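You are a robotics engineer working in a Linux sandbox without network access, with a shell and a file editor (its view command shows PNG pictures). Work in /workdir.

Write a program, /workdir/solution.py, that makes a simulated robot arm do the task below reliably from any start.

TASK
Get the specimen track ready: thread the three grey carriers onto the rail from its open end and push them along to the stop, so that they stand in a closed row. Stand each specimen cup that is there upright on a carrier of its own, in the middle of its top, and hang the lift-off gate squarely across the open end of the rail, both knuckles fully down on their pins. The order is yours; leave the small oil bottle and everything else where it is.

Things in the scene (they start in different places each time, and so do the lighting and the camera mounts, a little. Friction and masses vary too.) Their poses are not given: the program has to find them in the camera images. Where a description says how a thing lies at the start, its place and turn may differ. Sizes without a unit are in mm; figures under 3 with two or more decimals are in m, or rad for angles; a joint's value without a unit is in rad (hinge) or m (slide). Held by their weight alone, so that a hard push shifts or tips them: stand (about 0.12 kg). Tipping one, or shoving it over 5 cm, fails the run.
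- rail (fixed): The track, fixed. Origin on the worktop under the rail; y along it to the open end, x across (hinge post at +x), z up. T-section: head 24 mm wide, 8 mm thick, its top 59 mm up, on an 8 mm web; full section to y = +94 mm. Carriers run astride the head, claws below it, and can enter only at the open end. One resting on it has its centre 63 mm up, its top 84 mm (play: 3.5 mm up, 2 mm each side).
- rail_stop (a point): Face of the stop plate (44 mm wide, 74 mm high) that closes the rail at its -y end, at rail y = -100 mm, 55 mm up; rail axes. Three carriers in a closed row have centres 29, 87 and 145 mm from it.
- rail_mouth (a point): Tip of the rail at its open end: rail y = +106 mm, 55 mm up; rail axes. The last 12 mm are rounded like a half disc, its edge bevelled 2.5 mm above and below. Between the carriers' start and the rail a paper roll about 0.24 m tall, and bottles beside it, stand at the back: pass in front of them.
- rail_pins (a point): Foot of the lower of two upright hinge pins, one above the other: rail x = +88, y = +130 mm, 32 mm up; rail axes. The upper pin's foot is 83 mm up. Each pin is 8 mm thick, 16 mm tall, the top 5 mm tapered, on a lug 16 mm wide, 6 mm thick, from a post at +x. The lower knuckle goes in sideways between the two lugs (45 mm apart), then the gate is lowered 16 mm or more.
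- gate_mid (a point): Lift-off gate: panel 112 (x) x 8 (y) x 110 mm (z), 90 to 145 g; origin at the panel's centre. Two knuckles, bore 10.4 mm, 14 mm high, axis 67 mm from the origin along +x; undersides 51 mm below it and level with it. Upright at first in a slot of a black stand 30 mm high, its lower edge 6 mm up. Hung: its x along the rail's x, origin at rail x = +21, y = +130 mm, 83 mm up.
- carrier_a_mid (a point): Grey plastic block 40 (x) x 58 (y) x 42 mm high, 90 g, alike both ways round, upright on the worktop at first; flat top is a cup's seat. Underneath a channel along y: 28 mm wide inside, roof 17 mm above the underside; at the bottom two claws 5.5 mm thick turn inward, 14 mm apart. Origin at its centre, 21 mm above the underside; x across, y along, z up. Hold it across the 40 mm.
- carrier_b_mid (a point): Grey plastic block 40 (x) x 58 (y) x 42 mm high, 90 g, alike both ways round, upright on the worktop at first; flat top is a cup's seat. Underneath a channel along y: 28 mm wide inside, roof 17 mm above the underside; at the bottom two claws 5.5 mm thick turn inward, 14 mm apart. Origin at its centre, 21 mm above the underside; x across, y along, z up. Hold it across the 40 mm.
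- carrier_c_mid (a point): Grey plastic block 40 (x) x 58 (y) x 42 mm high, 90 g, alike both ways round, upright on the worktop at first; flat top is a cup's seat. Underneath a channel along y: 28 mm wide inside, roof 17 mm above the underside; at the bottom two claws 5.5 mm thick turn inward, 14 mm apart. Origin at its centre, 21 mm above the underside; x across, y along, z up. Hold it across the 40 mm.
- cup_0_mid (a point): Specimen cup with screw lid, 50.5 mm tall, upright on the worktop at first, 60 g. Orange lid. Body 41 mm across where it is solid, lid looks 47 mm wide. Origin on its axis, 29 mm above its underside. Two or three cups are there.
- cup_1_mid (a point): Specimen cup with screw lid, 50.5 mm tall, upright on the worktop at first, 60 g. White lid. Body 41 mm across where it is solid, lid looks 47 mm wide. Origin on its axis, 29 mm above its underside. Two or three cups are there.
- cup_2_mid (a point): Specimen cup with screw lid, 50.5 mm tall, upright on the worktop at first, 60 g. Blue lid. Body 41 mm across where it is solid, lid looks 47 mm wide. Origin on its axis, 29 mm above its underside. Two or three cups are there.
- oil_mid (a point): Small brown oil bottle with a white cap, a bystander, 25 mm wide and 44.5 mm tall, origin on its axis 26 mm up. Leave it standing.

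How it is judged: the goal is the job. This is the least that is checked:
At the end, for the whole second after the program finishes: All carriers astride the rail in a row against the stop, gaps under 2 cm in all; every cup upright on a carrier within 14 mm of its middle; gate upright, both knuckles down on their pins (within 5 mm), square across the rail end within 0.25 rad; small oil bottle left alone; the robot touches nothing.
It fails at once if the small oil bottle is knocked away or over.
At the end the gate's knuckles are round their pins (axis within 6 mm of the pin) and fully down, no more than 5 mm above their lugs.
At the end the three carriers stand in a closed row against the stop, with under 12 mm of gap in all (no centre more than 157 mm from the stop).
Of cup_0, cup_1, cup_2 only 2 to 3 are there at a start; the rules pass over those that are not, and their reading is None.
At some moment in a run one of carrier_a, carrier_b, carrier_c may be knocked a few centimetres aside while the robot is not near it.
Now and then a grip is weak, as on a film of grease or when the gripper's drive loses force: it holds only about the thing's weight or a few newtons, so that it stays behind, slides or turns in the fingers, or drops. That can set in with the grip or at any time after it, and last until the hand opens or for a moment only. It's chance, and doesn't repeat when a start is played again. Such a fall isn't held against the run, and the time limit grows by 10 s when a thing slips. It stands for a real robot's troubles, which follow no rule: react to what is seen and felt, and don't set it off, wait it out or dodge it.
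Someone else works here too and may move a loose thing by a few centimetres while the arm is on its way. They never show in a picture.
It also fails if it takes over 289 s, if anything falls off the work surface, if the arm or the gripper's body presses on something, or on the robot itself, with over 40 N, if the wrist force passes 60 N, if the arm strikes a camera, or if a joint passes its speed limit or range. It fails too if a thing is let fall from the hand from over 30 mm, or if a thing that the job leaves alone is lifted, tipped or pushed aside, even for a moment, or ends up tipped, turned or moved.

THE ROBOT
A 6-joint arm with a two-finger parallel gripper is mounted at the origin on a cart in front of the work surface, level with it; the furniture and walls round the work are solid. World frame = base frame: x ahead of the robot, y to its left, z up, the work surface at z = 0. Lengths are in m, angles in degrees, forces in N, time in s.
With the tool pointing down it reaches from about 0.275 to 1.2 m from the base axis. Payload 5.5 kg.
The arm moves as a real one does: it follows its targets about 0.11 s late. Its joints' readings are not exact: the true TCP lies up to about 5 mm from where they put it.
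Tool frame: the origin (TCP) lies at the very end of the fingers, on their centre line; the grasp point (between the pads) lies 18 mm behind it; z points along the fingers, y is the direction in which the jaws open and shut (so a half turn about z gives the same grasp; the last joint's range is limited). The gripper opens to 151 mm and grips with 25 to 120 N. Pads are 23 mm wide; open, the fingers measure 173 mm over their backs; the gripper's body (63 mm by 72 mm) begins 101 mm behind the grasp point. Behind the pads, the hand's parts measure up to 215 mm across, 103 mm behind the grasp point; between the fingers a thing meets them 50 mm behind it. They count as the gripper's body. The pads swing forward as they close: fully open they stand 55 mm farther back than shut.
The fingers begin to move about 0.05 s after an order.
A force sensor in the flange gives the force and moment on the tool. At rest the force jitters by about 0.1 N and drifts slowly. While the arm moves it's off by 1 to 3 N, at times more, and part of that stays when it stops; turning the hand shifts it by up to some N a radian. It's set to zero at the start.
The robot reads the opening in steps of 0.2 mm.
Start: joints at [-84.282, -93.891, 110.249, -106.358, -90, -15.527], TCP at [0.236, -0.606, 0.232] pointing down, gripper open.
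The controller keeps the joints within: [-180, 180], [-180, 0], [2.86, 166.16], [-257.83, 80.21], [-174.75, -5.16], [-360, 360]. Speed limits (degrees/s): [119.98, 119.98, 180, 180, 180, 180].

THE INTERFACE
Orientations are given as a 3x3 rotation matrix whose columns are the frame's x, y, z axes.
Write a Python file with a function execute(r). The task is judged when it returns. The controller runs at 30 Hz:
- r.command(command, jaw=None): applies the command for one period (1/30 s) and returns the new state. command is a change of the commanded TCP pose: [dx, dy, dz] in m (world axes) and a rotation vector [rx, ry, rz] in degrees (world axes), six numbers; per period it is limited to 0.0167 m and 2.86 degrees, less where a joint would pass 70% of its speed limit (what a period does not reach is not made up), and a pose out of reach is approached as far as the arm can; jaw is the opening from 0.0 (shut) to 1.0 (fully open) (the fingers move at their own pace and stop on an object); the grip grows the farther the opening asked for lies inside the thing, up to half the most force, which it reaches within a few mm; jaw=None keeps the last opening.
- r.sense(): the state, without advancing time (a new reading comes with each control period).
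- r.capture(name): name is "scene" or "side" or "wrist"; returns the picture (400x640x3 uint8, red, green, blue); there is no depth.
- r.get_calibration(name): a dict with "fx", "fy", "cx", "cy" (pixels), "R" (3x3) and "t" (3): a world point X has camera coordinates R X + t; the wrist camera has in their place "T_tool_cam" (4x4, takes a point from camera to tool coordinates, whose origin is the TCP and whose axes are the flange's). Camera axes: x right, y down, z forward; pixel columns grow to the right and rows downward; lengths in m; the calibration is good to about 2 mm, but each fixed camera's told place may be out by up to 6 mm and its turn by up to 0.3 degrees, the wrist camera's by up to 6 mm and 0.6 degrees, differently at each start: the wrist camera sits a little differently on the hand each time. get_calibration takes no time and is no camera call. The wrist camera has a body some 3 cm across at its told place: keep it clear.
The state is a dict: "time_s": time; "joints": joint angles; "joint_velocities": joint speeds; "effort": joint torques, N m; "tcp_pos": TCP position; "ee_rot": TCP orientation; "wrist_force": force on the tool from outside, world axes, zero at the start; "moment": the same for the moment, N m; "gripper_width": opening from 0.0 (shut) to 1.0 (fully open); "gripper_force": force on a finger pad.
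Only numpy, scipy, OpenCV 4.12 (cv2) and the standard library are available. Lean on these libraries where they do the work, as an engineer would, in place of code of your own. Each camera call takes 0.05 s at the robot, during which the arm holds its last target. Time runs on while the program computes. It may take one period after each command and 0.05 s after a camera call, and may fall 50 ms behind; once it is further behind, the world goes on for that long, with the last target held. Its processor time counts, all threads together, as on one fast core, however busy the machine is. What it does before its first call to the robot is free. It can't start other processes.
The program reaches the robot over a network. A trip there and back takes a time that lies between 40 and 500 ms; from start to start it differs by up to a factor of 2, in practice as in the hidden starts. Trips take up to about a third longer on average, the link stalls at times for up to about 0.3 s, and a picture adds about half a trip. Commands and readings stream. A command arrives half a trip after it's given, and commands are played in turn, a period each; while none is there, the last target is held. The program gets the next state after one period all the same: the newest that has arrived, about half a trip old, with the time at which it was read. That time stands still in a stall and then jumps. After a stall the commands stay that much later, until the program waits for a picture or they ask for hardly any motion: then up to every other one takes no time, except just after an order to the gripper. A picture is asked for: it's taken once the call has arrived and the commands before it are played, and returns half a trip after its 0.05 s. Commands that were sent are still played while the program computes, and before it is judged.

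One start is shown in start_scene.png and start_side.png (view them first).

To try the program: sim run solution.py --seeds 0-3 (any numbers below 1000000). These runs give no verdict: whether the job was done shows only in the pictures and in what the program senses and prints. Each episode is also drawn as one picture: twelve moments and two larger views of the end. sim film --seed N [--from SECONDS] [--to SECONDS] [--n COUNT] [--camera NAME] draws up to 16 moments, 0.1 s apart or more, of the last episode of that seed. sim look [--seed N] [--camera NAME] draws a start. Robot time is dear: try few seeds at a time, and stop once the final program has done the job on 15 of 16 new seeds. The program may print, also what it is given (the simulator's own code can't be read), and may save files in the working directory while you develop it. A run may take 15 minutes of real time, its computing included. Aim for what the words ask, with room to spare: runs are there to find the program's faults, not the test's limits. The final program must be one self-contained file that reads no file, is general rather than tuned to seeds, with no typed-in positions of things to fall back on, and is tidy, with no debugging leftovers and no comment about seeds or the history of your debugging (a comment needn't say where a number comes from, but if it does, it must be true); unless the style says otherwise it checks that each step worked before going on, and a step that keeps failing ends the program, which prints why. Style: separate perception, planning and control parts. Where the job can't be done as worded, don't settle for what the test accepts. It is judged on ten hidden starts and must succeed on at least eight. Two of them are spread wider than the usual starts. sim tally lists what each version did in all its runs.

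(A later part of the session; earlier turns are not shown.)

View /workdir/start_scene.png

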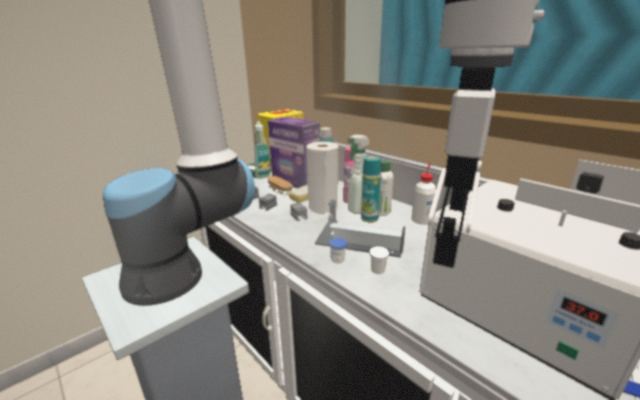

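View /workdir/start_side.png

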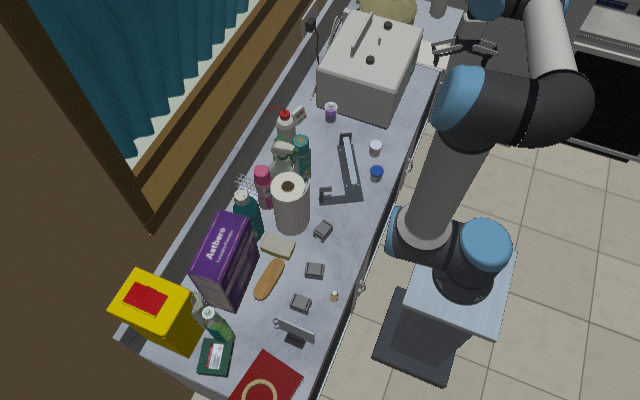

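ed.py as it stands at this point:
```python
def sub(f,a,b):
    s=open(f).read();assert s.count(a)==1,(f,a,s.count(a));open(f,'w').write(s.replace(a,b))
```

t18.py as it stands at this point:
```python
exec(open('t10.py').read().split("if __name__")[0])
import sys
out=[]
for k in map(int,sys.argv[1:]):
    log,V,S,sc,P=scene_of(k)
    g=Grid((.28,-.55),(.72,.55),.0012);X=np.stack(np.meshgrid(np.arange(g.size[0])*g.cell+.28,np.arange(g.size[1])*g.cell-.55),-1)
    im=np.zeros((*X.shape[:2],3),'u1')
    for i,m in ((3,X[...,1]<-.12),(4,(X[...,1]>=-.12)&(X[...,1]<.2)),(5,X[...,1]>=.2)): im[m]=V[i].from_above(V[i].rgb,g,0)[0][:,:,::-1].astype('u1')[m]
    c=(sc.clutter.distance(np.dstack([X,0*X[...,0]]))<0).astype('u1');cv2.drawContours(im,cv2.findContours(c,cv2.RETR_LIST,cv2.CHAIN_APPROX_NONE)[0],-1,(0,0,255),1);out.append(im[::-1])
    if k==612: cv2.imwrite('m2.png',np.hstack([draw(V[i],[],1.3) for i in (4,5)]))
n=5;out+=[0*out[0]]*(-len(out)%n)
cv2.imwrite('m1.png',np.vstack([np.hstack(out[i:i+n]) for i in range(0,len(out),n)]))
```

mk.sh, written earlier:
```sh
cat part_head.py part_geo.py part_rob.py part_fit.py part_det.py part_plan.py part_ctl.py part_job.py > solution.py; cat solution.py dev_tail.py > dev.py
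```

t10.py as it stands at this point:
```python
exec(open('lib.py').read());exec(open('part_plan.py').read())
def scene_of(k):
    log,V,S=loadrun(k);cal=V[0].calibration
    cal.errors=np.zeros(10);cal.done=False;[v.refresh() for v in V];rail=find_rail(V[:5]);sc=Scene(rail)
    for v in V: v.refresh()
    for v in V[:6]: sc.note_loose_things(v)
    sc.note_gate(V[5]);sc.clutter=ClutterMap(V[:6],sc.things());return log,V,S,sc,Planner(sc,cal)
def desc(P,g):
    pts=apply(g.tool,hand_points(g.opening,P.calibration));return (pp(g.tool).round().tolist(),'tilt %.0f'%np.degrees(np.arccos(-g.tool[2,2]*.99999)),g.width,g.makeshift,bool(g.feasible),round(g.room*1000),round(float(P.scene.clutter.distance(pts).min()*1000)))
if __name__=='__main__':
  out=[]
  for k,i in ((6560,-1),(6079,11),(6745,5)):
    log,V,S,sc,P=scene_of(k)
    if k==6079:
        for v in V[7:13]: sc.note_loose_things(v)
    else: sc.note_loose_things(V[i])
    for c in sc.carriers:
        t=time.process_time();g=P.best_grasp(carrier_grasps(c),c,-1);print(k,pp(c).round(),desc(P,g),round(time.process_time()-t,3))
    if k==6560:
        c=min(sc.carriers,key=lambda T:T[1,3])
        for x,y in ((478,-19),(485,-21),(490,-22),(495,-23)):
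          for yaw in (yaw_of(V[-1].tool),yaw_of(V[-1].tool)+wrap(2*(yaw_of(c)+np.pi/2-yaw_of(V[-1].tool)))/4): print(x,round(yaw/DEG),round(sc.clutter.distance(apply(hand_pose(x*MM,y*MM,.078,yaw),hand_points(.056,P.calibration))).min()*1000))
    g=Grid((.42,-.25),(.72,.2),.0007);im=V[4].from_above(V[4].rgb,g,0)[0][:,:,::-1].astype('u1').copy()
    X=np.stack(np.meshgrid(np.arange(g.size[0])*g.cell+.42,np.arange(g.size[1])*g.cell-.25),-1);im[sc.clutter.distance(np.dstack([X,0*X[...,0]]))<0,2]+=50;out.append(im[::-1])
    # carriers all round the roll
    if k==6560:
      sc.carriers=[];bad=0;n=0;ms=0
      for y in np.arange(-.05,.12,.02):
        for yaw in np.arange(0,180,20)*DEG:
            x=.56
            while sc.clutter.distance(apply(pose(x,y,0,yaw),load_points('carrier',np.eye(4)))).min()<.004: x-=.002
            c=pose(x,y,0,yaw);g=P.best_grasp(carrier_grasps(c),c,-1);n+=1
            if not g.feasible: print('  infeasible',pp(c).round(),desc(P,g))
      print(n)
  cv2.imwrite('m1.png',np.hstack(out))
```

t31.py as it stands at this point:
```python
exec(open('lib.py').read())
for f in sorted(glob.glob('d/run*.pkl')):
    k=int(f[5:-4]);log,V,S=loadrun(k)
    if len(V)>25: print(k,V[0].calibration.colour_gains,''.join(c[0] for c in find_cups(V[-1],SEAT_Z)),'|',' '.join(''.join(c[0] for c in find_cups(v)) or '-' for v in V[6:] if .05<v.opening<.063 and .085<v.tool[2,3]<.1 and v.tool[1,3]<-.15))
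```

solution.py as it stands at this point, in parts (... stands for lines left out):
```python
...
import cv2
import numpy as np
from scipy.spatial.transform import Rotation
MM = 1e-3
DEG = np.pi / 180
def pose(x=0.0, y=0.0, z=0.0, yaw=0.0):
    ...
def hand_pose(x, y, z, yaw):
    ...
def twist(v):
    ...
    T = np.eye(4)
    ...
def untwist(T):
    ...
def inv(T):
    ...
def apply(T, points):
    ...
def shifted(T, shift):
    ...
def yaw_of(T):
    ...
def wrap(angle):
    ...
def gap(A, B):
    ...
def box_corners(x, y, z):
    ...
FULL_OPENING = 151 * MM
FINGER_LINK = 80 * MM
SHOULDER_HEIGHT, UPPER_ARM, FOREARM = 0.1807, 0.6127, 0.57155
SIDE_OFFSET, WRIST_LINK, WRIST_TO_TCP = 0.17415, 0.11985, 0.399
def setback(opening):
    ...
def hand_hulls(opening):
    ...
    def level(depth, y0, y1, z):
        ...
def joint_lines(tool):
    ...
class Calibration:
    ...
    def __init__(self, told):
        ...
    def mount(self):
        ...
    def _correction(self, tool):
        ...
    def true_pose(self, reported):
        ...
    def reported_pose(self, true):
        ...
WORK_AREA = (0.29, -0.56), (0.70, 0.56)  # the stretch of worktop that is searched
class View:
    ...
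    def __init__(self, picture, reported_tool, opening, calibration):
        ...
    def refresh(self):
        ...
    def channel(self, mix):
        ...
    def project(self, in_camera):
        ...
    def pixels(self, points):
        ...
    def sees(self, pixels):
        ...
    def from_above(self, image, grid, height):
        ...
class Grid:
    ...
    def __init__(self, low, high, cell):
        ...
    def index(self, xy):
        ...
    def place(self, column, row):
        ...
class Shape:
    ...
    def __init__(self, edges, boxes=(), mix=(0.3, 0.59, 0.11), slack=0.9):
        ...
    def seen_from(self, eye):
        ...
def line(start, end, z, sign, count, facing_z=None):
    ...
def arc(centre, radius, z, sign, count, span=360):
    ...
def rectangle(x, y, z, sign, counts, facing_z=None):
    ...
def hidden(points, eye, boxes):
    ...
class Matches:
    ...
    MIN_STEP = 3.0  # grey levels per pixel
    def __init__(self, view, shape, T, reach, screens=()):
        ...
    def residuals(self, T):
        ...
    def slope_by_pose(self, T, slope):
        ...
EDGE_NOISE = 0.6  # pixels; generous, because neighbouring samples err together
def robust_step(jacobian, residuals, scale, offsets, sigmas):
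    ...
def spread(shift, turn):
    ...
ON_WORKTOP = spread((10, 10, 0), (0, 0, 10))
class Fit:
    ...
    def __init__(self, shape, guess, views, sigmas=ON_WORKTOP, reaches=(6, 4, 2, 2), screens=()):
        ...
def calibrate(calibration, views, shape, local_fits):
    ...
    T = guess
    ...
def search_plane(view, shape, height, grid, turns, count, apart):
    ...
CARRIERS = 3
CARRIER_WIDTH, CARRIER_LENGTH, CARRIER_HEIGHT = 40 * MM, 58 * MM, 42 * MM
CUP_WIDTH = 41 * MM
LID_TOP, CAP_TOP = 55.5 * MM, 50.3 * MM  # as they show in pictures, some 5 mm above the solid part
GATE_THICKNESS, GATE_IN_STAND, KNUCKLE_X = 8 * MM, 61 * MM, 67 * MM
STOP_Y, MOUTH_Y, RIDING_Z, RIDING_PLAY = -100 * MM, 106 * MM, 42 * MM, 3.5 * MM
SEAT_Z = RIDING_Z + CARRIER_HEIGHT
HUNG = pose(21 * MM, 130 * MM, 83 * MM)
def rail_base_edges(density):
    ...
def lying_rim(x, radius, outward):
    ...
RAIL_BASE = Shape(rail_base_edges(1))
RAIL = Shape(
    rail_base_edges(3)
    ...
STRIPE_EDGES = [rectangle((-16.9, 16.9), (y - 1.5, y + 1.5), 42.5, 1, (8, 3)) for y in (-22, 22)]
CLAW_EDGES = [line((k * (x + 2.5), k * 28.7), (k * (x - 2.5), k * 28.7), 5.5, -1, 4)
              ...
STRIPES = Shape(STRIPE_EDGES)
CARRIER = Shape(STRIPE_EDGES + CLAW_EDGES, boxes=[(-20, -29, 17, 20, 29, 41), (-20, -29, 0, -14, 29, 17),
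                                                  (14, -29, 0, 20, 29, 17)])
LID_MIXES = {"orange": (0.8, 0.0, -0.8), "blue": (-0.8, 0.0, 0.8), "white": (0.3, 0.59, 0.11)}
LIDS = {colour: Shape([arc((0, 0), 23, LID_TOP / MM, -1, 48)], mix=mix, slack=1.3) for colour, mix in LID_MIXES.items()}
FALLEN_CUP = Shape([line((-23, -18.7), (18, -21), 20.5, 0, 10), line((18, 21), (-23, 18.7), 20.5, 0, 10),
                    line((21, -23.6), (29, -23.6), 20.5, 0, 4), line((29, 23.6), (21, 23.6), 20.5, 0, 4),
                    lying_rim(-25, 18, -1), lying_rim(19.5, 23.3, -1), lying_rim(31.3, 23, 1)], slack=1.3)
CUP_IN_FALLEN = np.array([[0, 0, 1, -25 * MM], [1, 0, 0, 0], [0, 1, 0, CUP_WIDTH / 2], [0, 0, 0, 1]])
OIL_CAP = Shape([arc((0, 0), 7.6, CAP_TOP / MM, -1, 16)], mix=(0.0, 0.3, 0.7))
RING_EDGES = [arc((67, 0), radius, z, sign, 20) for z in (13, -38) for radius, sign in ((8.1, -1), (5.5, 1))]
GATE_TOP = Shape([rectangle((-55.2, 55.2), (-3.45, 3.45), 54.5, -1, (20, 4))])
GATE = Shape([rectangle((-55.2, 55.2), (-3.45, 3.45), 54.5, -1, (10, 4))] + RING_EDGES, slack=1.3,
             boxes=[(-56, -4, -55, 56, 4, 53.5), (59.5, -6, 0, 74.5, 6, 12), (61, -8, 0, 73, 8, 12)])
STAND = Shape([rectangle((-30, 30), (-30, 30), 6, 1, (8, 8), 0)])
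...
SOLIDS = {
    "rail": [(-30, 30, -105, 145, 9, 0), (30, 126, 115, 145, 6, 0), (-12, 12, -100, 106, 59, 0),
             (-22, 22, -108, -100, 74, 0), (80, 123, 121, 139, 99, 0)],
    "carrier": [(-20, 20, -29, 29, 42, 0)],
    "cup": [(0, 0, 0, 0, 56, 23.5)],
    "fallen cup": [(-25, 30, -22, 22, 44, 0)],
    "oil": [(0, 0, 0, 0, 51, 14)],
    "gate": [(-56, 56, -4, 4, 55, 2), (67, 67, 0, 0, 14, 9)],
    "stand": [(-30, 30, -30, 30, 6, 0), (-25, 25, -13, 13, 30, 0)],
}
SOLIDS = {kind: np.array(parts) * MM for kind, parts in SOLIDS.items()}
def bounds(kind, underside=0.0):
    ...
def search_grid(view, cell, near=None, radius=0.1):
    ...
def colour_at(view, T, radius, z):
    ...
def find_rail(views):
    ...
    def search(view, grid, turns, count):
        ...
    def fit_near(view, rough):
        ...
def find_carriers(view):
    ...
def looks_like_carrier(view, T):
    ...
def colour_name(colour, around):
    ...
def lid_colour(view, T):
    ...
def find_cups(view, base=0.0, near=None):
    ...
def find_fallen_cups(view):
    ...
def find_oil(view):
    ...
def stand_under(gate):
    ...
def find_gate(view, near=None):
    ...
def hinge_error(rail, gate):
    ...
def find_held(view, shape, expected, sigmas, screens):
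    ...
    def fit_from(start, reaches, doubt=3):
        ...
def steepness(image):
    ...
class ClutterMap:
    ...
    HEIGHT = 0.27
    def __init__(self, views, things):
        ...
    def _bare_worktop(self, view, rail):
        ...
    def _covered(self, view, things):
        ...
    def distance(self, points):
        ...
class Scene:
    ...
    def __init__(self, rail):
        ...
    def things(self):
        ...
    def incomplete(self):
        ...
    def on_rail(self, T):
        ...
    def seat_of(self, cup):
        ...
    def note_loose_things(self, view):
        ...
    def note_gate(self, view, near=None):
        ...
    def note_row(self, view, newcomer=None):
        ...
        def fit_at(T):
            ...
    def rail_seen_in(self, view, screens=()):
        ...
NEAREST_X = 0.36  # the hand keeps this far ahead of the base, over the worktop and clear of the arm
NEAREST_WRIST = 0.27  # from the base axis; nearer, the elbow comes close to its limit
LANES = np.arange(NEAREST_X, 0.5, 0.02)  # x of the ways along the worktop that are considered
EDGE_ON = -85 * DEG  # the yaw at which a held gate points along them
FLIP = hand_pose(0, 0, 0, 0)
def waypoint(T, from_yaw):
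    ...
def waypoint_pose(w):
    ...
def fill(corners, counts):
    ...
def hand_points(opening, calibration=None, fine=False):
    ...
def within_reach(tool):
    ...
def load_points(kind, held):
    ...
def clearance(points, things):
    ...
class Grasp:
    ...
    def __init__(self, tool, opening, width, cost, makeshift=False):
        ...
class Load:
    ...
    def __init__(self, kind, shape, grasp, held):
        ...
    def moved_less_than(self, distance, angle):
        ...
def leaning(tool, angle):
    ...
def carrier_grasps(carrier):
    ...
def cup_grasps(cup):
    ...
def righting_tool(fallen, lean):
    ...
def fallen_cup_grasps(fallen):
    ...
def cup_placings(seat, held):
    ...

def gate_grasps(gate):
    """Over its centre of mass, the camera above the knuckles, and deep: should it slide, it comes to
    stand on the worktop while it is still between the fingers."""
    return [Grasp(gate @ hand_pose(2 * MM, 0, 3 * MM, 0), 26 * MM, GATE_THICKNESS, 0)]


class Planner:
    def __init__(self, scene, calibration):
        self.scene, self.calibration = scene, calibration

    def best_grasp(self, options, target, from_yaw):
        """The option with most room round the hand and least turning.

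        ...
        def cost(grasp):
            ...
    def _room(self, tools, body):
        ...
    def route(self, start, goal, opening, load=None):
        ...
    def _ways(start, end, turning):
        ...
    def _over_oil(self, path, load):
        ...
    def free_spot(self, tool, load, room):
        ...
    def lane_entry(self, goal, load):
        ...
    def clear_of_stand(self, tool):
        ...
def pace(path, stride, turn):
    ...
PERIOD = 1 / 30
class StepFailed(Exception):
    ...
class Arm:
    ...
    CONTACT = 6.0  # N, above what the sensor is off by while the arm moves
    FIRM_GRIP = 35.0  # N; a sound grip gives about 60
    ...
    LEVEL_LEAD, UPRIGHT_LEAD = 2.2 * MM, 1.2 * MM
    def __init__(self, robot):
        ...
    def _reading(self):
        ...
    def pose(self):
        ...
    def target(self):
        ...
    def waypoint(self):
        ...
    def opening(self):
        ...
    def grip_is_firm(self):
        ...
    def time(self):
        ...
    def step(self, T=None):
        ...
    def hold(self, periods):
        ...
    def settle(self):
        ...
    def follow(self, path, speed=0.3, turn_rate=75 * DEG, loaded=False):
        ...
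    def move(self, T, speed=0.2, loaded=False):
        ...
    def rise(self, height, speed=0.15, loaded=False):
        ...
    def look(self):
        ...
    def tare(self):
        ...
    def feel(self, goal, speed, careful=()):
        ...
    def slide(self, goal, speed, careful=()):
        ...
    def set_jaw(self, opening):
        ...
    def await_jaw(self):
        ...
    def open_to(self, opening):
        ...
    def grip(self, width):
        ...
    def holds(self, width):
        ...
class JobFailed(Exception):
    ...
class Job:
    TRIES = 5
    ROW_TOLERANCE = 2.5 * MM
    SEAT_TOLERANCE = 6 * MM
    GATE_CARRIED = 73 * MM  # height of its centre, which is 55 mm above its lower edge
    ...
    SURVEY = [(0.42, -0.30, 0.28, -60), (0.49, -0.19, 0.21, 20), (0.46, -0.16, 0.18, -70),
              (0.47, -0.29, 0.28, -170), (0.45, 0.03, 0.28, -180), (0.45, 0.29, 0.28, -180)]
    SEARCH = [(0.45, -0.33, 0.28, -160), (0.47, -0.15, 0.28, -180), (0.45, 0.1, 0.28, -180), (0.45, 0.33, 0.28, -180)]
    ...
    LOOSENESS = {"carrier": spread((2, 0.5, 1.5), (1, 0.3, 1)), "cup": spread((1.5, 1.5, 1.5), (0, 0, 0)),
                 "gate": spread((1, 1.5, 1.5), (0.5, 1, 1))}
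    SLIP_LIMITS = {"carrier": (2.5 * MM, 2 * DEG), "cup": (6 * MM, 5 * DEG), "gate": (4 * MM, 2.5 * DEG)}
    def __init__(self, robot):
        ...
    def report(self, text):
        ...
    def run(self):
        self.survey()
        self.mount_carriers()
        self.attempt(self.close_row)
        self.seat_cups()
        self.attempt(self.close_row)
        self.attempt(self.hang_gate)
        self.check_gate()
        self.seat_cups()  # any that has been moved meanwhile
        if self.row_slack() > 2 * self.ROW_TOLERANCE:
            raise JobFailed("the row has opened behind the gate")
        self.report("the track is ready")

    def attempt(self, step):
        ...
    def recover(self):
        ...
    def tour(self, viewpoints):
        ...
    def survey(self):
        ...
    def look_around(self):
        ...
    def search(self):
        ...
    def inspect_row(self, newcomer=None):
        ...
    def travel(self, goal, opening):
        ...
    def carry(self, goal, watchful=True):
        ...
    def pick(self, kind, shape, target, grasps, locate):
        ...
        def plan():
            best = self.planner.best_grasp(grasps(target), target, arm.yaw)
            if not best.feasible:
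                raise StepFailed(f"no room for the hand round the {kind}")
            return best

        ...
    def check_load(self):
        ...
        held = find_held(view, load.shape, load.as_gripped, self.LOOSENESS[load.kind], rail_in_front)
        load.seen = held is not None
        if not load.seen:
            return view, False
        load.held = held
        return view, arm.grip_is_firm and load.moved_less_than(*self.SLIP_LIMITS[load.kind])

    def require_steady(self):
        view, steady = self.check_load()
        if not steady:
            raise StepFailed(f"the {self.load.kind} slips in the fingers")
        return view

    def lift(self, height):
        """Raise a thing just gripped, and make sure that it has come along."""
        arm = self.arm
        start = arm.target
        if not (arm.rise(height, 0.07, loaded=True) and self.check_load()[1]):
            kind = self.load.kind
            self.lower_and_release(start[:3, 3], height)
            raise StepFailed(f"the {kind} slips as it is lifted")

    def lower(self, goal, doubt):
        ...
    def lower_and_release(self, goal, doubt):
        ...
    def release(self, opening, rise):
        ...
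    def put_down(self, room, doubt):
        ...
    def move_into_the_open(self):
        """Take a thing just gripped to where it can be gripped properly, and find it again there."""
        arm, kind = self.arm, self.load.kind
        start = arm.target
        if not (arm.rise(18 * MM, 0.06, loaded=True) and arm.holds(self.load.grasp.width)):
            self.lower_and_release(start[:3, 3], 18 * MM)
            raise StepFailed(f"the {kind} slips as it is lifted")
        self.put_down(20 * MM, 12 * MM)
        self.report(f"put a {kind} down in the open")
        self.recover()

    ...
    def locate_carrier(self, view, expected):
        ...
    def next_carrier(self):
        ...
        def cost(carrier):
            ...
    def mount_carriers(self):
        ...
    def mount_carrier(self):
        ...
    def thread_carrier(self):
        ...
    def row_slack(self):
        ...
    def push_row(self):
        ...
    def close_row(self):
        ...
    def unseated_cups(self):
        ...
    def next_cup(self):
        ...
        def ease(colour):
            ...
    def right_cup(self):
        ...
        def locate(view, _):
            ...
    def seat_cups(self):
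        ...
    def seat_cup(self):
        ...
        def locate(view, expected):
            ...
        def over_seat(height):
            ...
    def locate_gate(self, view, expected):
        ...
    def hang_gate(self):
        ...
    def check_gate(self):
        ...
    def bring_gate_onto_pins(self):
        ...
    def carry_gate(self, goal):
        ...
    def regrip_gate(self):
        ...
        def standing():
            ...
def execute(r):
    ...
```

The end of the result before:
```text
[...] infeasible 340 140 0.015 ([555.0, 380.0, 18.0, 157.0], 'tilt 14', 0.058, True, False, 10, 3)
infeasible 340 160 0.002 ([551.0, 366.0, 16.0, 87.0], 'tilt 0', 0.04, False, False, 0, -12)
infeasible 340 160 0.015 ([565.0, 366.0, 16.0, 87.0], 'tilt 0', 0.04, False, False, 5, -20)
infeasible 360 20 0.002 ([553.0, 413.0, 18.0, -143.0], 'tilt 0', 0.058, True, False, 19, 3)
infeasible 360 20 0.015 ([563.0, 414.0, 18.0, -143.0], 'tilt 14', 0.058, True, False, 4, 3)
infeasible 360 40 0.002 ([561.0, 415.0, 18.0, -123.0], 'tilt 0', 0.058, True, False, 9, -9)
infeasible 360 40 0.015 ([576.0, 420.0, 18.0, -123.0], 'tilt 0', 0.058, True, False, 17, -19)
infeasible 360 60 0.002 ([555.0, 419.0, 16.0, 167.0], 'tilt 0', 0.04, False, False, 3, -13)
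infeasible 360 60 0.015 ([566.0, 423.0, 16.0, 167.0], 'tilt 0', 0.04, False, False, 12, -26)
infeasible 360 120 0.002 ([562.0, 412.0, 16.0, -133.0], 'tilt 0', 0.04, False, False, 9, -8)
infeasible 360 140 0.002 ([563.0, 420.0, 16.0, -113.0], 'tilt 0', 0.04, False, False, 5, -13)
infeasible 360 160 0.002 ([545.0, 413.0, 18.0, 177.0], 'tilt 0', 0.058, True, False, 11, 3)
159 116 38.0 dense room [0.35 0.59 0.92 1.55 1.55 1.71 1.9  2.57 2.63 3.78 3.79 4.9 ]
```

```bash
cd /workdir && python3 - <<'E'
from ed import sub
J='part_job.py'
sub(J,'''    def require_steady(self):
        view, steady = self.check_load()
        if not steady:
            raise StepFailed(f"the {self.load.kind} slips in the fingers")
''','''    def slipping(self):
        return StepFailed(f"the {self.load.kind} slips, with {self.arm.state['gripper_force']:.0f} N on the pads")

    def require_steady(self):
        view, steady = self.check_load()
        if not steady:
            raise self.slipping()
''')
sub(J,'''            kind = self.load.kind
            self.lower_and_release(start[:3, 3], height)
            raise StepFailed(f"the {kind} slips as it is lifted")
''','''            trouble = self.slipping()
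            self.lower_and_release(start[:3, 3], height)
            raise trouble
''')
sub(J,'''            self.lower_and_release(start[:3, 3], 18 * MM)
            raise StepFailed(f"the {kind} slips as it is lifted")
''','''            trouble = self.slipping()
            self.lower_and_release(start[:3, 3], 18 * MM)
            raise trouble
''')
E
sh mk.sh; awk 'length>120' solution.py; python3 t15.py | awk '/^    /{print $1,$4,$(NF-1),$NF}' | paste - - | head -20; md5sum solution.py; sim run solution.py --seeds 151 2>&1 | cut -c1-220 | grep -v drawn
```

```text
0.03 0.063 [10. 33.]	0.03 0.038 9. 36.]
0.03 0.05 [10. 15.]	0.03 0.066 9. 45.]
0.03 0.078 [10. 32.]	0.09 0.042 9. 27.]
0.03 0.106 [10. 24.]	0.31 0.035 9. 15.]
0.03 0.077 [10. 24.]	0.03 0.048 9. 28.]
0.03 0.051 [10. 31.]	0.26 0.048 9. 15.]
0.03 0.114 [10. 3.]	0.09 0.031 9. 30.]
0.03 0.055 [10. 17.]	0.06 0.044 9. 51.]
0.03 0.065 [10. 28.]	0.26 0.023 9. 32.]
0.03 0.073 [10. 9.]	0.26 0.038 9. 51.]
0.03 0.082 [10. 30.]	0.1 0.063 9. 51.]
0.03 0.072 [10. 30.]	0.1 0.021 9. 27.]
0.03 0.056 [10. 17.]	0.22 0.044 9. 22.]
0.03 0.097 [10. 16.]	0.04 0.042 9. 59.]
0.03 0.068 [10. 30.]	0.14 0.047 9. 18.]
0.03 0.073 [10. 25.]	0.3 0.063 9. 29.]
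0.03 0.035 [10. 31.]	0.05 0.033 9. 46.]
0.03 0.114 [10. 9.]	0.03 0.021 9. 48.]
65acebe5809528b8f9da18fd977dac3b  solution.py
seed 151: ran (137.83 s, 7.69 s of it while the program computed)
  peaks (forces smoothed over 0.04 s; joint_speed as a share of its limit): {'wrist_N': 14.09, 'joint_speed': 0.51}; upsets: ['carrier_a knocked at 23.3 s']
  printed:
      12.9 s  found 3 carriers and the cups: blue, orange, white
      24.0 s  mount_carrier: the carrier slips, with 5 N on the pads
      45.0 s  carrier 1 is on the rail, gaps -0.1 mm
      64.9 s  carrier 2 is on the rail, gaps 0.3 mm
      79.1 s  put a carrier down in the open
      97.8 s  carrier 3 is on the rail, gaps 0.1 mm
     119.7 s  the blue cup stands 0.1 mm from its carrier's middle
     135.7 s  the orange cup stands 2.4 mm from its carrier's middle
     135.7 s  seat_cup: no room for the hand round the cup
     135.7 s  seat_cup: no room for the hand round the cup
     135.7 s  seat_cup: no room for the hand round the cup
     135.7 s  seat_cup: no room for the hand round the cup
     135.7 s  seat_cup: no room for the hand round the cup
    Stopped: seat_cup keeps failing: no room for the hand round the cup
1 run
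```

```bash
cd /workdir && cat > t33.py <<'E'
exec(open('t10.py').read().split("if __name__")[0])
log,V,S,sc,P=scene_of(5107);print({c:(pp(T)[:2].round(),(sc.on_rail(T)*1000).round()) for c,T in sc.cups.items()},pp(sc.rail))
sc.row=[sc.rail@pose(0,STOP_Y+(n+.5)*CARRIER_LENGTH,RIDING_Z) for n in range(3)];sc.carriers=[]
for c in sc.cups: print(c,desc(P,P.best_grasp(cup_grasps(sc.cups[c]),sc.cups[c],-1)))
W=sc.cups['white'];sc.cups={'white':W,'blue':pose(*sc.row[0][:2,3],SEAT_Z),'orange':pose(*sc.row[1][:2,3],SEAT_Z)}
G=cup_grasps(W);print(desc(P,P.best_grasp(G,W,-1)))
for g in G:
    if g.opening<.06 and yaw_of(g.tool)>=0:
        r=[];
        for fine in (0,1):
            pts=apply(g.tool,hand_points(g.opening,P.calibration,fine));r.append((min((round(clearance(pts,[t])*1000),t[0]) for t in sc.things() if t[1] is not W),round(sc.clutter.distance(pts).min()*1000)))
        if r[0][0][0]>-8 and r[0][1]>-12: print(desc(P,g)[:2],r)
cv2.imwrite('m1.png',draw(V[3],[],1.6))
E
python3 t33.py
```

View /workdir/m1.png

```text
{'orange': (array([ 375., -312.]), array([-167.,   63.,   -0.])), 'blue': (array([ 443., -330.]), array([-121.,    9.,    0.])), 'white': (array([ 487., -374.]), array([-110.,  -52.,   -0.]))} [ 548.38 -269.46    0.     34.39]
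orange ([375.0, -312.0, 20.0, -60.0], 'tilt 0', 0.041, False, True, 12, 54)
blue ([443.0, -330.0, 20.0, -60.0], 'tilt 0', 0.041, False, True, 12, 36)
white ([487.0, -374.0, 20.0, 165.0], 'tilt 0', 0.041, False, True, 12, 36)
([487.0, -374.0, 20.0, 15.0], 'tilt 0', 0.041, False, True, 44, 36)
([487.0, -374.0, 20.0, 0.0], 'tilt 0') [((37, 'cup'), 25), ((37, 'cup'), 25)]
([490.0, -374.0, 20.0, 0.0], 'tilt 14') [((44, 'cup'), 42), ((44, 'cup'), 42)]
([483.0, -374.0, 20.0, 0.0], 'tilt 14') [((22, 'cup'), 24), ((19, 'cup'), 24)]
([487.0, -374.0, 20.0, 15.0], 'tilt 0') [((44, 'cup'), 39), ((44, 'cup'), 39)]
([490.0, -373.0, 20.0, 15.0], 'tilt 14') [((55, 'rail'), 36), ((55, 'rail'), 36)]
([483.0, -375.0, 20.0, 15.0], 'tilt 14') [((23, 'cup'), 39), ((22, 'cup'), 39)]
([487.0, -374.0, 20.0, 30.0], 'tilt 0') [((52, 'cup'), 42), ((52, 'cup'), 42)]
([490.0, -373.0, 20.0, 30.0], 'tilt 14') [((64, 'rail'), 34), ((64, 'rail'), 34)]
([484.0, -376.0, 20.0, 30.0], 'tilt 14') [((23, 'cup'), 45), ((23, 'cup'), 45)]
([487.0, -374.0, 20.0, 45.0], 'tilt 0') [((49, 'cup'), 48), ((49, 'cup'), 48)]
([489.0, -372.0, 20.0, 45.0], 'tilt 14') [((60, 'rail'), 24), ((60, 'rail'), 24)]
([484.0, -377.0, 20.0, 45.0], 'tilt 14') [((23, 'cup'), 54), ((21, 'cup'), 54)]
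([487.0, -374.0, 20.0, 60.0], 'tilt 0') [((41, 'cup'), 57), ((41, 'cup'), 57)]
([488.0, -371.0, 20.0, 60.0], 'tilt 14') [((52, 'rail'), 18), ((52, 'rail'), 18)]
([485.0, -377.0, 20.0, 60.0], 'tilt 14') [((19, 'cup'), 57), ((19, 'cup'), 57)]
([487.0, -374.0, 20.0, 75.0], 'tilt 0') [((35, 'cup'), 60), ((35, 'cup'), 60)]
([488.0, -371.0, 20.0, 75.0], 'tilt 14') [((41, 'rail'), 12), ((41, 'rail'), 12)]
([486.0, -378.0, 20.0, 75.0], 'tilt 14') [((23, 'cup'), 64), ((23, 'cup'), 64)]
([487.0, -374.0, 20.0, 90.0], 'tilt 0') [((25, 'cup'), 60), ((25, 'cup'), 60)]
([487.0, -371.0, 20.0, 90.0], 'tilt 14') [((31, 'cup'), 12), ((31, 'cup'), 12)]
([487.0, -378.0, 20.0, 90.0], 'tilt 14') [((19, 'cup'), 69), ((19, 'cup'), 69)]
([487.0, -374.0, 20.0, 105.0], 'tilt 0') [((25, 'cup'), 60), ((25, 'cup'), 60)]
([486.0, -371.0, 20.0, 105.0], 'tilt 14') [((26, 'cup'), 12), ((26, 'cup'), 12)]
([488.0, -378.0, 20.0, 105.0], 'tilt 14') [((22, 'carrier'), 78), ((22, 'carrier'), 78)]
([487.0, -374.0, 20.0, 120.0], 'tilt 0') [((26, 'cup'), 57), ((26, 'cup'), 57)]
([485.0, -371.0, 20.0, 120.0], 'tilt 14') [((26, 'cup'), 18), ((26, 'cup'), 18)]
([488.0, -377.0, 20.0, 120.0], 'tilt 14') [((24, 'cup'), 66), ((24, 'cup'), 66)]
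([487.0, -374.0, 20.0, 135.0], 'tilt 0') [((24, 'cup'), 48), ((24, 'cup'), 48)]
([484.0, -372.0, 20.0, 135.0], 'tilt 14') [((20, 'cup'), 24), ((20, 'cup'), 24)]
([489.0, -377.0, 20.0, 135.0], 'tilt 14') [((27, 'carrier'), 54), ((27, 'carrier'), 54)]
([487.0, -374.0, 20.0, 150.0], 'tilt 0') [((26, 'carrier'), 42), ((26, 'carrier'), 42)]
([484.0, -373.0, 20.0, 150.0], 'tilt 14') [((21, 'carrier'), 31), ((21, 'carrier'), 31)]
([490.0, -376.0, 20.0, 150.0], 'tilt 14') [((30, 'carrier'), 45), ((30, 'carrier'), 45)]
([487.0, -374.0, 20.0, 165.0], 'tilt 0') [((29, 'cup'), 39), ((29, 'cup'), 39)]
([483.0, -373.0, 20.0, 165.0], 'tilt 14') [((19, 'cup'), 31), ((19, 'cup'), 31)]
([490.0, -375.0, 20.0, 165.0], 'tilt 14') [((34, 'cup'), 42), ((34, 'cup'), 42)]
([487.0, -374.0, 20.0, 180.0], 'tilt 0') [((37, 'cup'), 42), ((37, 'cup'), 42)]
([483.0, -374.0, 20.0, 180.0], 'tilt 14') [((22, 'cup'), 31), ((19, 'cup'), 31)]
([490.0, -374.0, 20.0, 180.0], 'tilt 14') [((44, 'cup'), 42), ((44, 'cup'), 42)]
```

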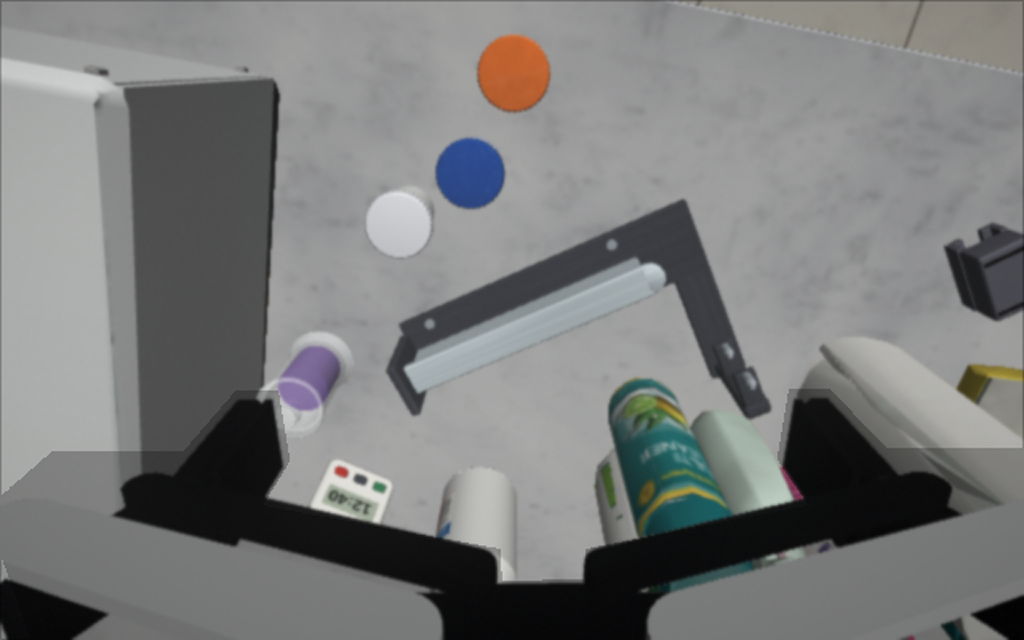

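```bash
cd /workdir && sed 's/^        self.attempt(self.hang_gate)$/        return/; s/^            best = self.planner.best_grasp(grasps(target), target, arm.yaw)$/&\n            if not best.feasible: print([(k,T[:3,3].round(3).tolist()) for k,T in self.scene.things()],best.room)/' dev.py > dev2.py; sim run dev2.py --seeds 151 2>&1 | cut -c1-500 | grep -v "route\|rail \[" | uniq
```

```text
seed 151: ran (139.53 s, 7.53 s of it while the program computed)
  peaks (forces smoothed over 0.04 s; joint_speed as a share of its limit): {'wrist_N': 13.78, 'joint_speed': 0.52}; upsets: ['carrier_a knocked at 23.3 s']
  printed:
    log 5107 [array([-0.14, -0.78,  0.52]), array([0.21, 0.71, 1.39])]
      12.9 s  found 3 carriers and the cups: blue, orange, white
         held v7 [ 0.7  0.   0.3 -0.3  0.  -0.1] 0.9 0.82 in tool [ 0.4 -0.2 16.2]
         held v8 [ 0.6  0.5  0.2  0.1  0.  -0.1] 1.0 0.8 in tool [-0.1 -0.2 16.2]
         touch 25.6-31.2 [-4.3  5.5  1.1] left 2.6
      33.7 s  carrier 1 is on the rail, gaps -0.1 mm
         held v11 [ 0.7  0.   0.4 -0.2  0.  -0.1] 1.0 0.82 in tool [ 0.2 -0.2 16.1]
         held v12 [ 0.7  0.4  0.1  0.2  0.  -0.1] 1.0 0.82 in tool [-0.2 -0.2 16.3]
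         touch 46.7-51.6 [-4.2  6.2  1.9] left 2.6
      53.9 s  carrier 2 is on the rail, gaps -0.0 mm
         touch 63.5-66.6 [-1.6 -0.4  6.2] left 2.3
      68.2 s  put a carrier down in the open
         held v17 [-0.1 -0.1  0.2 -0.3 -0.  -0.1] 0.92 0.82 in tool [ 0.4 -0.4 16.3]
         held v18 [-0.3  0.3 -0.2  0.   0.   0. ] 1.0 0.82 in tool [-0.  -0.2 16.6]
         touch 80.4-84.4 [-3.9  4.7  1.6] left 2.8
      86.9 s  carrier 3 is on the rail, gaps 0.1 mm
         held v21 [-0.4 -0.2  1.1 -0.  -0.   0. ] 0.96 0.54 in tool [ 8.8 -0.3 18.2]
         held v22 [-0.2 -0.5  1.   0.  -0.  -0. ] 0.96 0.54 in tool [ 8.5 -0.4 18.4]
         touch 102.3-103.8 [-1.3  1.3  7.3] left 4.7
     109.1 s  the blue cup stands 0.2 mm from its carrier's middle
     119.0 s  seat_cup: the cup slips, with 1 N on the pads
         held v27 [-0.2  1.2 -2.4 -0.  -0.   0. ] 1.0 0.52 in tool [-1.9  0.1 22.9]
         held v28 [-0.3  1.2 -2.3 -0.  -0.  -0. ] 1.0 0.52 in tool [-1.8  0.1 22.8]
         touch 132.6-134.8 [-1.   1.3  7.3] left 1.3
     137.4 s  the orange cup stands 2.5 mm from its carrier's middle
    [('rail', [0.548, -0.269, 0.0]), ('gate', [0.458, 0.383, 0.061]), ('stand', [0.458, 0.383, 0.0]), ('oil', [0.35, 0.187, 0.0]), ('carrier', [0.588, -0.328, 0.042]), ('carrier', [0.556, -0.281, 0.042]), ('carrier', [0.523, -0.232, 0.042]), ('cup', [0.488, -0.374, -0.0]), ('cup', [0.556, -0.283, 0.084]), ('cup', [0.588, -0.328, 0.084])] 0.02064253407998587
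     137.4 s  seat_cup: no room for the hand round the cup
    [('rail', [0.548, -0.269, 0.0]), ('gate', [0.458, 0.383, 0.061]), ('stand', [0.458, 0.383, 0.0]), ('oil', [0.35, 0.187, 0.0]), ('carrier', [0.588, -0.328, 0.042]), ('carrier', [0.556, -0.281, 0.042]), ('carrier', [0.523, -0.232, 0.042]), ('cup', [0.488, -0.374, -0.0]), ('cup', [0.556, -0.283, 0.084]), ('cup', [0.588, -0.328, 0.084])] 0.02064253407998587
     137.4 s  seat_cup: no room for the hand round the cup
    [('rail', [0.548, -0.269, 0.0]), ('gate', [0.458, 0.383, 0.061]), ('stand', [0.458, 0.383, 0.0]), ('oil', [0.35, 0.187, 0.0]), ('carrier', [0.588, -0.328, 0.042]), ('carrier', [0.556, -0.281, 0.042]), ('carrier', [0.523, -0.232, 0.042]), ('cup', [0.488, -0.374, -0.0]), ('cup', [0.556, -0.283, 0.084]), ('cup', [0.588, -0.328, 0.084])] 0.02064253407998587
     137.4 s  seat_cup: no room for the hand round the cup
    [('rail', [0.548, -0.269, 0.0]), ('gate', [0.458, 0.383, 0.061]), ('stand', [0.458, 0.383, 0.0]), ('oil', [0.35, 0.187, 0.0]), ('carrier', [0.588, -0.328, 0.042]), ('carrier', [0.556, -0.281, 0.042]), ('carrier', [0.523, -0.232, 0.042]), ('cup', [0.488, -0.374, -0.0]), ('cup', [0.556, -0.283, 0.084]), ('cup', [0.588, -0.328, 0.084])] 0.02064253407998587
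     137.4 s  seat_cup: no room for the hand round the cup
    [('rail', [0.548, -0.269, 0.0]), ('gate', [0.458, 0.383, 0.061]), ('stand', [0.458, 0.383, 0.0]), ('oil', [0.35, 0.187, 0.0]), ('carrier', [0.588, -0.328, 0.042]), ('carrier', [0.556, -0.281, 0.042]), ('carrier', [0.523, -0.232, 0.042]), ('cup', [0.488, -0.374, -0.0]), ('cup', [0.556, -0.283, 0.084]), ('cup', [0.588, -0.328, 0.084])] 0.02064253407998587
     137.4 s  seat_cup: no room for the hand round the cup
    Stopped: seat_cup keeps failing: no room for the hand round the cup
seed 151 drawn, picture: /workdir/pics/film_107_151.png
1 run
```

```bash
cd /workdir && python3 t33.py | head -6; python3 t18.py 5107; cat > t34.py <<'E'
exec(open('t10.py').read().split("if __name__")[0])
log,V,S,sc,P=scene_of(5107)
print([np.round(v.tool[:3,3],3) for v in V[19:24]])
cv2.imwrite('m2.png',np.hstack([np.where(sc.clutter._bare_worktop(v,sc.rail),255,0).astype('u1')[::-1] for v in V[:6]]))
E
python3 t34.py
```

View /workdir/m1.png

View /workdir/m2.png

```text
{'orange': (array([ 375., -312.]), array([-167.,   63.,   -0.])), 'blue': (array([ 443., -330.]), array([-121.,    9.,    0.])), 'white': (array([ 487., -374.]), array([-110.,  -52.,   -0.]))} [ 548.38 -269.46    0.     34.39]
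orange ([375.0, -312.0, 20.0, -60.0], 'tilt 0', 0.041, False, True, 12, 54)
blue ([443.0, -330.0, 20.0, -60.0], 'tilt 0', 0.041, False, True, 12, 36)
white ([487.0, -374.0, 20.0, 165.0], 'tilt 0', 0.041, False, True, 12, 36)
([487.0, -374.0, 20.0, 15.0], 'tilt 0', 0.041, False, True, 44, 36)
([487.0, -374.0, 20.0, 0.0], 'tilt 0') [((37, 'cup'), 25), ((37, 'cup'), 25)]
[array([ 0.54, -0.26,  0.2 ]), array([ 0.45, -0.33,  0.09]), array([ 0.45, -0.33,  0.04]), array([ 0.59, -0.33,  0.12]), array([ 0.54, -0.26,  0.2 ])]
```

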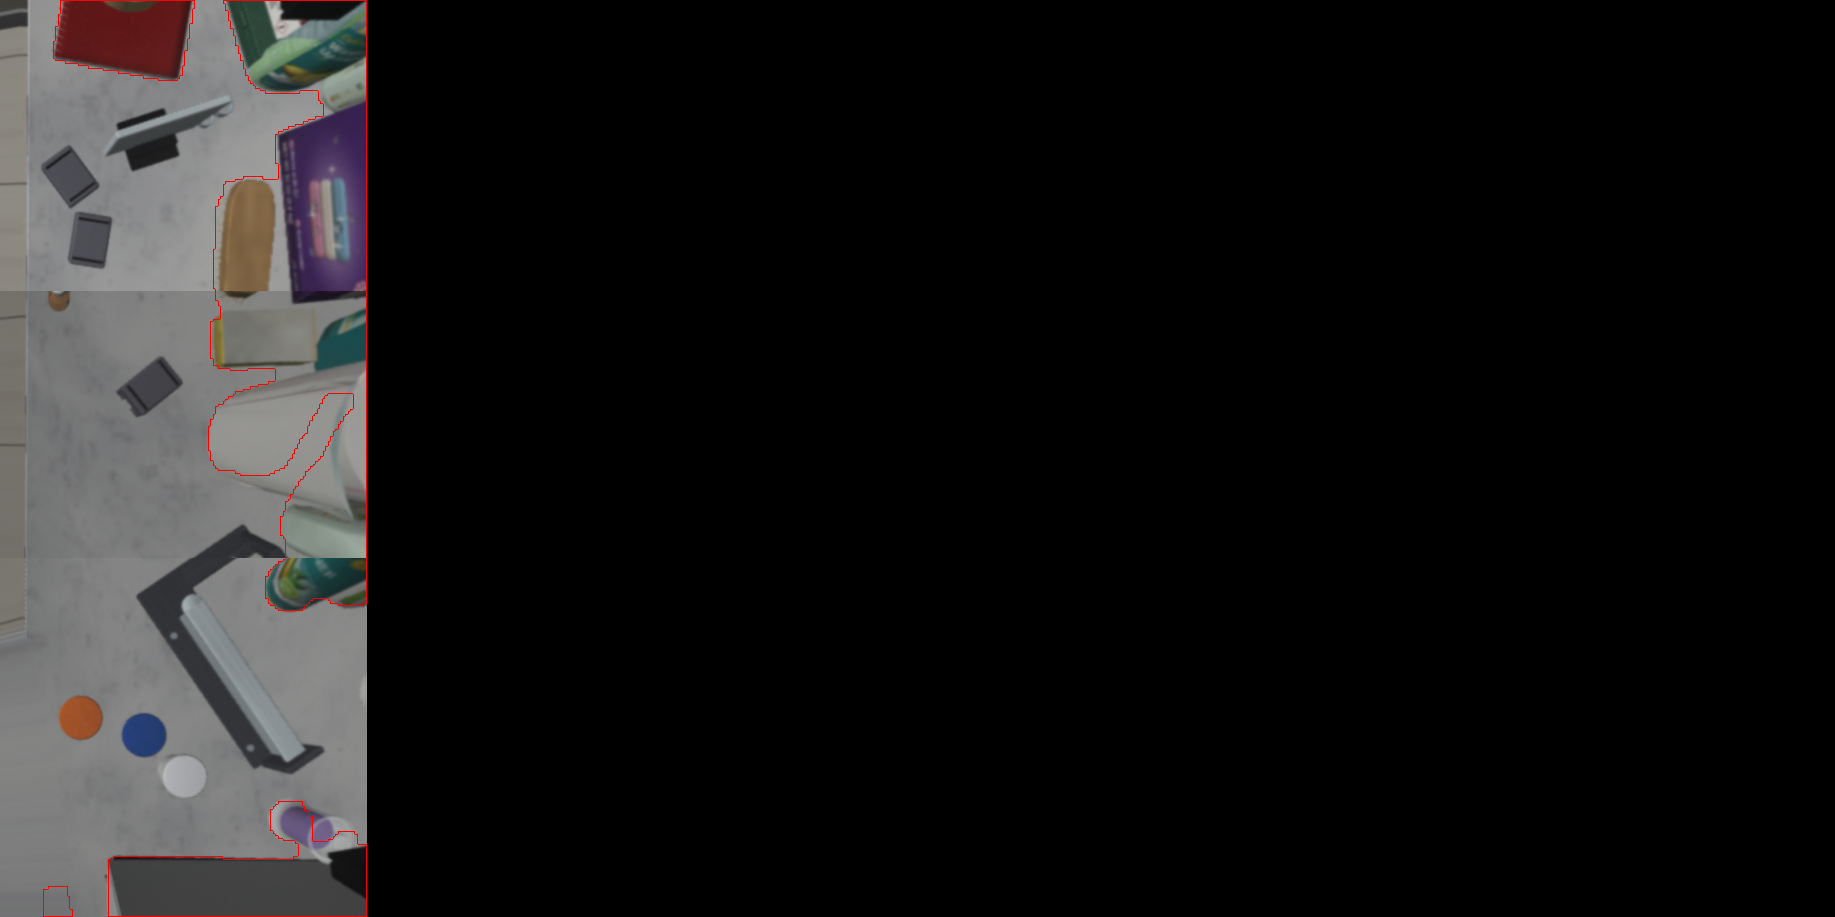

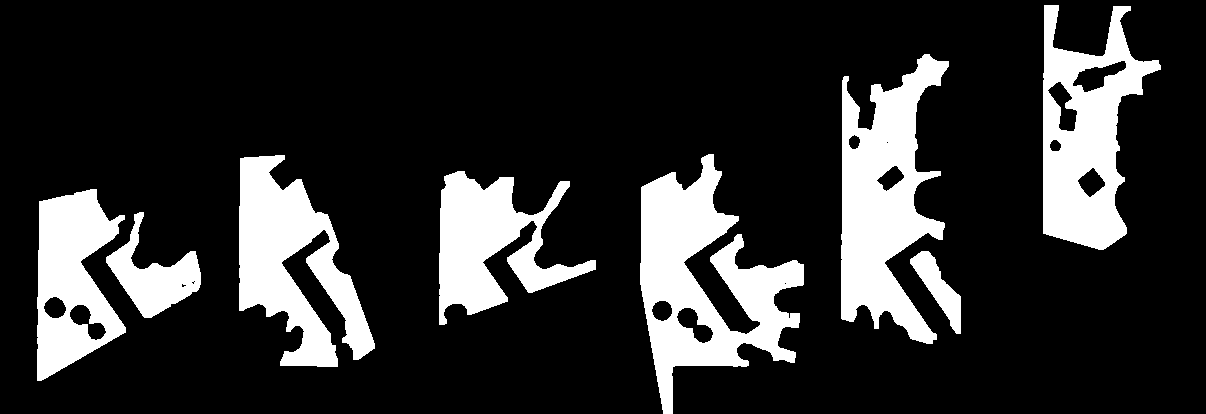

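```bash
cd /workdir && cat > t35.py <<'E'
exec(open('t10.py').read().split("if __name__")[0])
log,V,S,sc,P=scene_of(5107)
for i,v in enumerate(V[:6]):
    print(i,v.opening,log['v'][i][1]['joint_velocities'],{c:pp(T)[:2].round() for c,T in find_cups(v).items()})
    for score,g in search_plane(v,LIDS['white'],LID_TOP,search_grid(v,1.5*MM),[0.],3,.02):
        F=Fit(LIDS['white'],g,[v],spread((5,5,0),(0,0,0)),(3,2,2));print('    ',round(score,2),pp(F.pose)[:2].round(),round(F.support,2),round(F.coverage,2),lid_colour(v,F.pose))
print(P.calibration.errors*1000,log['cal'][0][1]*1000)
E
python3 t35.py; grep -n "class Planner" -A32 solution.py
```

```text
0 0.15092189655172414 [-0.12 -0.01 -0.02  0.2  -0.08  0.12] {'orange': array([ 375., -312.]), 'blue': array([ 443., -330.]), 'white': array([ 487., -375.])}
     0.79 [ 487. -375.] 1.0 1.0 white
     0.43 [651.  -7.] 0.35 1.0 white
     0.42 [608. -76.] 0.33 1.0 white
1 0.15092189655172414 [ 0.01  0.06 -0.04  0.17  0.18 -0.11] {'orange': array([ 375., -313.]), 'blue': array([ 443., -331.]), 'white': array([ 487., -375.])}
     0.83 [ 487. -375.] 1.0 1.0 white
     0.35 [ 590. -417.] 0.25 1.0 white
     0.34 [502.  28.] 0.25 1.0 white
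2 0.15092189655172414 [ 0.07 -0.08  0.05 -0.09  0.18 -0.2 ] {'orange': array([ 375., -312.])}
     0.48 [695.  -6.] 0.54 1.0 None
     0.44 [308. -43.] 0.44 1.0 white
     0.42 [524.  23.] 0.27 1.0 white
3 0.15092189655172414 [ 0.03  0.15  0.04 -0.02  0.07  0.22] {'orange': array([ 375., -312.]), 'blue': array([ 443., -330.]), 'white': array([ 487., -374.])}
     0.79 [ 487. -374.] 1.0 1.0 white
     0.51 [656. -60.] 0.33 1.0 white
     0.49 [ 642. -440.] 0.91 0.73 white
4 0.15092189655172414 [-0.07  0.   -0.04 -0.03  0.08 -0.15] {}
     0.61 [680. -97.] 0.6 1.0 white
     0.38 [ 603. -149.] 0.6 0.62 None
     0.37 [605. 128.] 0.25 1.0 white
5 0.15092189655172414 [-0.35  0.01  0.   -0.03  0.   -0.02] {}
     0.55 [338. 550.] 0.38 1.0 white
     0.51 [639. 306.] 0.38 1.0 None
     0.51 [655. 425.] 0.44 1.0 white
[ 1.97 -0.55  0.58  4.43  4.16  3.15  4.11 -0.93  4.43  2.32] [ 1.97 -0.54  0.57  4.44  4.16  3.15  4.13 -0.93  4.41  2.33]
988:class Planner:
989-    def __init__(self, scene, calibration):
990-        self.scene, self.calibration = scene, calibration
991-
992-    def best_grasp(self, options, target, from_yaw):
993-        """The option with most room round the hand and least turning.
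994-
995-        Clutter, which may be flat for all that is known, rules an option out only where there is a choice.
996-        """
997-        others = [(kind, T) for kind, T in self.scene.things() if T is not target]
998-        openings = {grasp.opening for grasp in options}
999-        hands = {opening: hand_points(opening, self.calibration, fine=True) for opening in openings}
1000-
1001-        def cost(grasp):
1002-            points = apply(grasp.tool, hands[grasp.opening])
1003-            grasp.room = clearance(points, others)
1004-            room, clutter = grasp.room / MM, self.scene.clutter.distance(points).min() / MM
1005-            grasp.feasible = room > 0 and (clutter > 4 or len(options) == 1) and within_reach(grasp.tool)
1006-            crowding = 1.5 * max(12 - room, 0) + 6 * max(2 - room, 0)
1007-            crowding += 0.3 * max(35 - clutter, 0) + 4 * max(13 - clutter, 0)
1008-            turning = abs(waypoint(grasp.tool, from_yaw)[3] - from_yaw)
1009-            return not grasp.feasible, grasp.cost + crowding + 1.5 * turning
1010-
1011-        return min(options, key=cost)
1012-
1013-    def _room(self, tools, body):
1014-        """For each tool pose, the distance of the body to the known things and to the clutter."""
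1015-        points = np.array([apply(T, body) for T in tools])
1016-        return np.c_[clearance(points, self.scene.things()), self.scene.clutter.distance(points).min(1)]
1017-
1018-    def route(self, start, goal, opening, load=None):
1019-        """Waypoints from one waypoint to a tool pose: up, across, and down, no higher than need be.
1020-
```

```bash
cd /workdir && cat > t36.py <<'E'
exec(open('t10.py').read().split("if __name__")[0])
from collections import defaultdict
true=defaultdict(list);nv=[]
for f in sorted(glob.glob('d/run*.pkl')):
    k=int(f[5:-4])
    if k<4: continue
    log,V,S,sc,P=scene_of(k);cnt=defaultdict(int)
    for i,v in enumerate(V):
        if v.opening<.045 or v.tool[1,3]>.0 and i>5 and 0: continue
        for c,lid in LIDS.items():
            for score,g in search_plane(v,lid,LID_TOP,search_grid(v,1.5*MM),[0.],3,.02):
                if score<.25: continue
                F=Fit(lid,g,[v],spread((5,5,0),(0,0,0)),(3,2,2))
                if F.support<.55 or F.coverage<.6 or lid_colour(v,F.pose)!=c: continue
                d=sc.clutter.distance(F.pose[:3,3])*1000
                if c in sc.cups and gap(F.pose,sc.cups[c])<.012: true[c].append((F.support,F.coverage,d));cnt[c]+=i<6 and F.support>(.8 if c=='white' else .62)
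                else: print(k,i,c,pp(F.pose)[:2].round(),round(F.support,2),round(F.coverage,2),'clutter',round(d),'on rail' if abs(sc.on_rail(F.pose)[0])<.06 else '')
    nv+=[cnt[c] for c in sc.cups]
for c in true: print(c,len(true[c]),np.percentile(true[c],[0,1,5,50],axis=0).T)
print(np.bincount(nv))
E
python3 t36.py
```

```text
2118 3 white [ 642. -440.] 1.0 0.65 clutter -9 on rail
2118 3 white [632. -57.] 0.58 0.69 clutter -8 
3530 39 white [369. -86.] 1.0 1.0 clutter 184 on rail
3530 40 white [370. -89.] 1.0 1.0 clutter 182 on rail
5107 3 white [ 642. -440.] 0.91 0.73 clutter -15 on rail
5107 4 white [680. -97.] 0.6 1.0 clutter -60 
5812 30 white [ 529. -191.] 0.56 1.0 clutter 74 on rail
6079 31 white [ 553. -270.] 0.6 1.0 clutter 106 on rail
9492 3 white [ 645. -438.] 0.91 0.71 clutter -12 on rail
orange 224 [[  0.75   0.81   0.92   1.  ]
 [  0.67   0.67   0.71   1.  ]
 [ 49.18  57.    63.   144.  ]]
blue 156 [[  0.73   0.9    0.96   1.  ]
 [  0.6    0.66   0.96   1.  ]
 [ 44.36  46.36  48.   147.23]]
white 236 [[  0.75   0.85   0.97   1.  ]
 [  0.62   0.65   0.69   1.  ]
 [ 51.    51.    54.54 172.65]]
[ 0  1 22 33 15 28]
```

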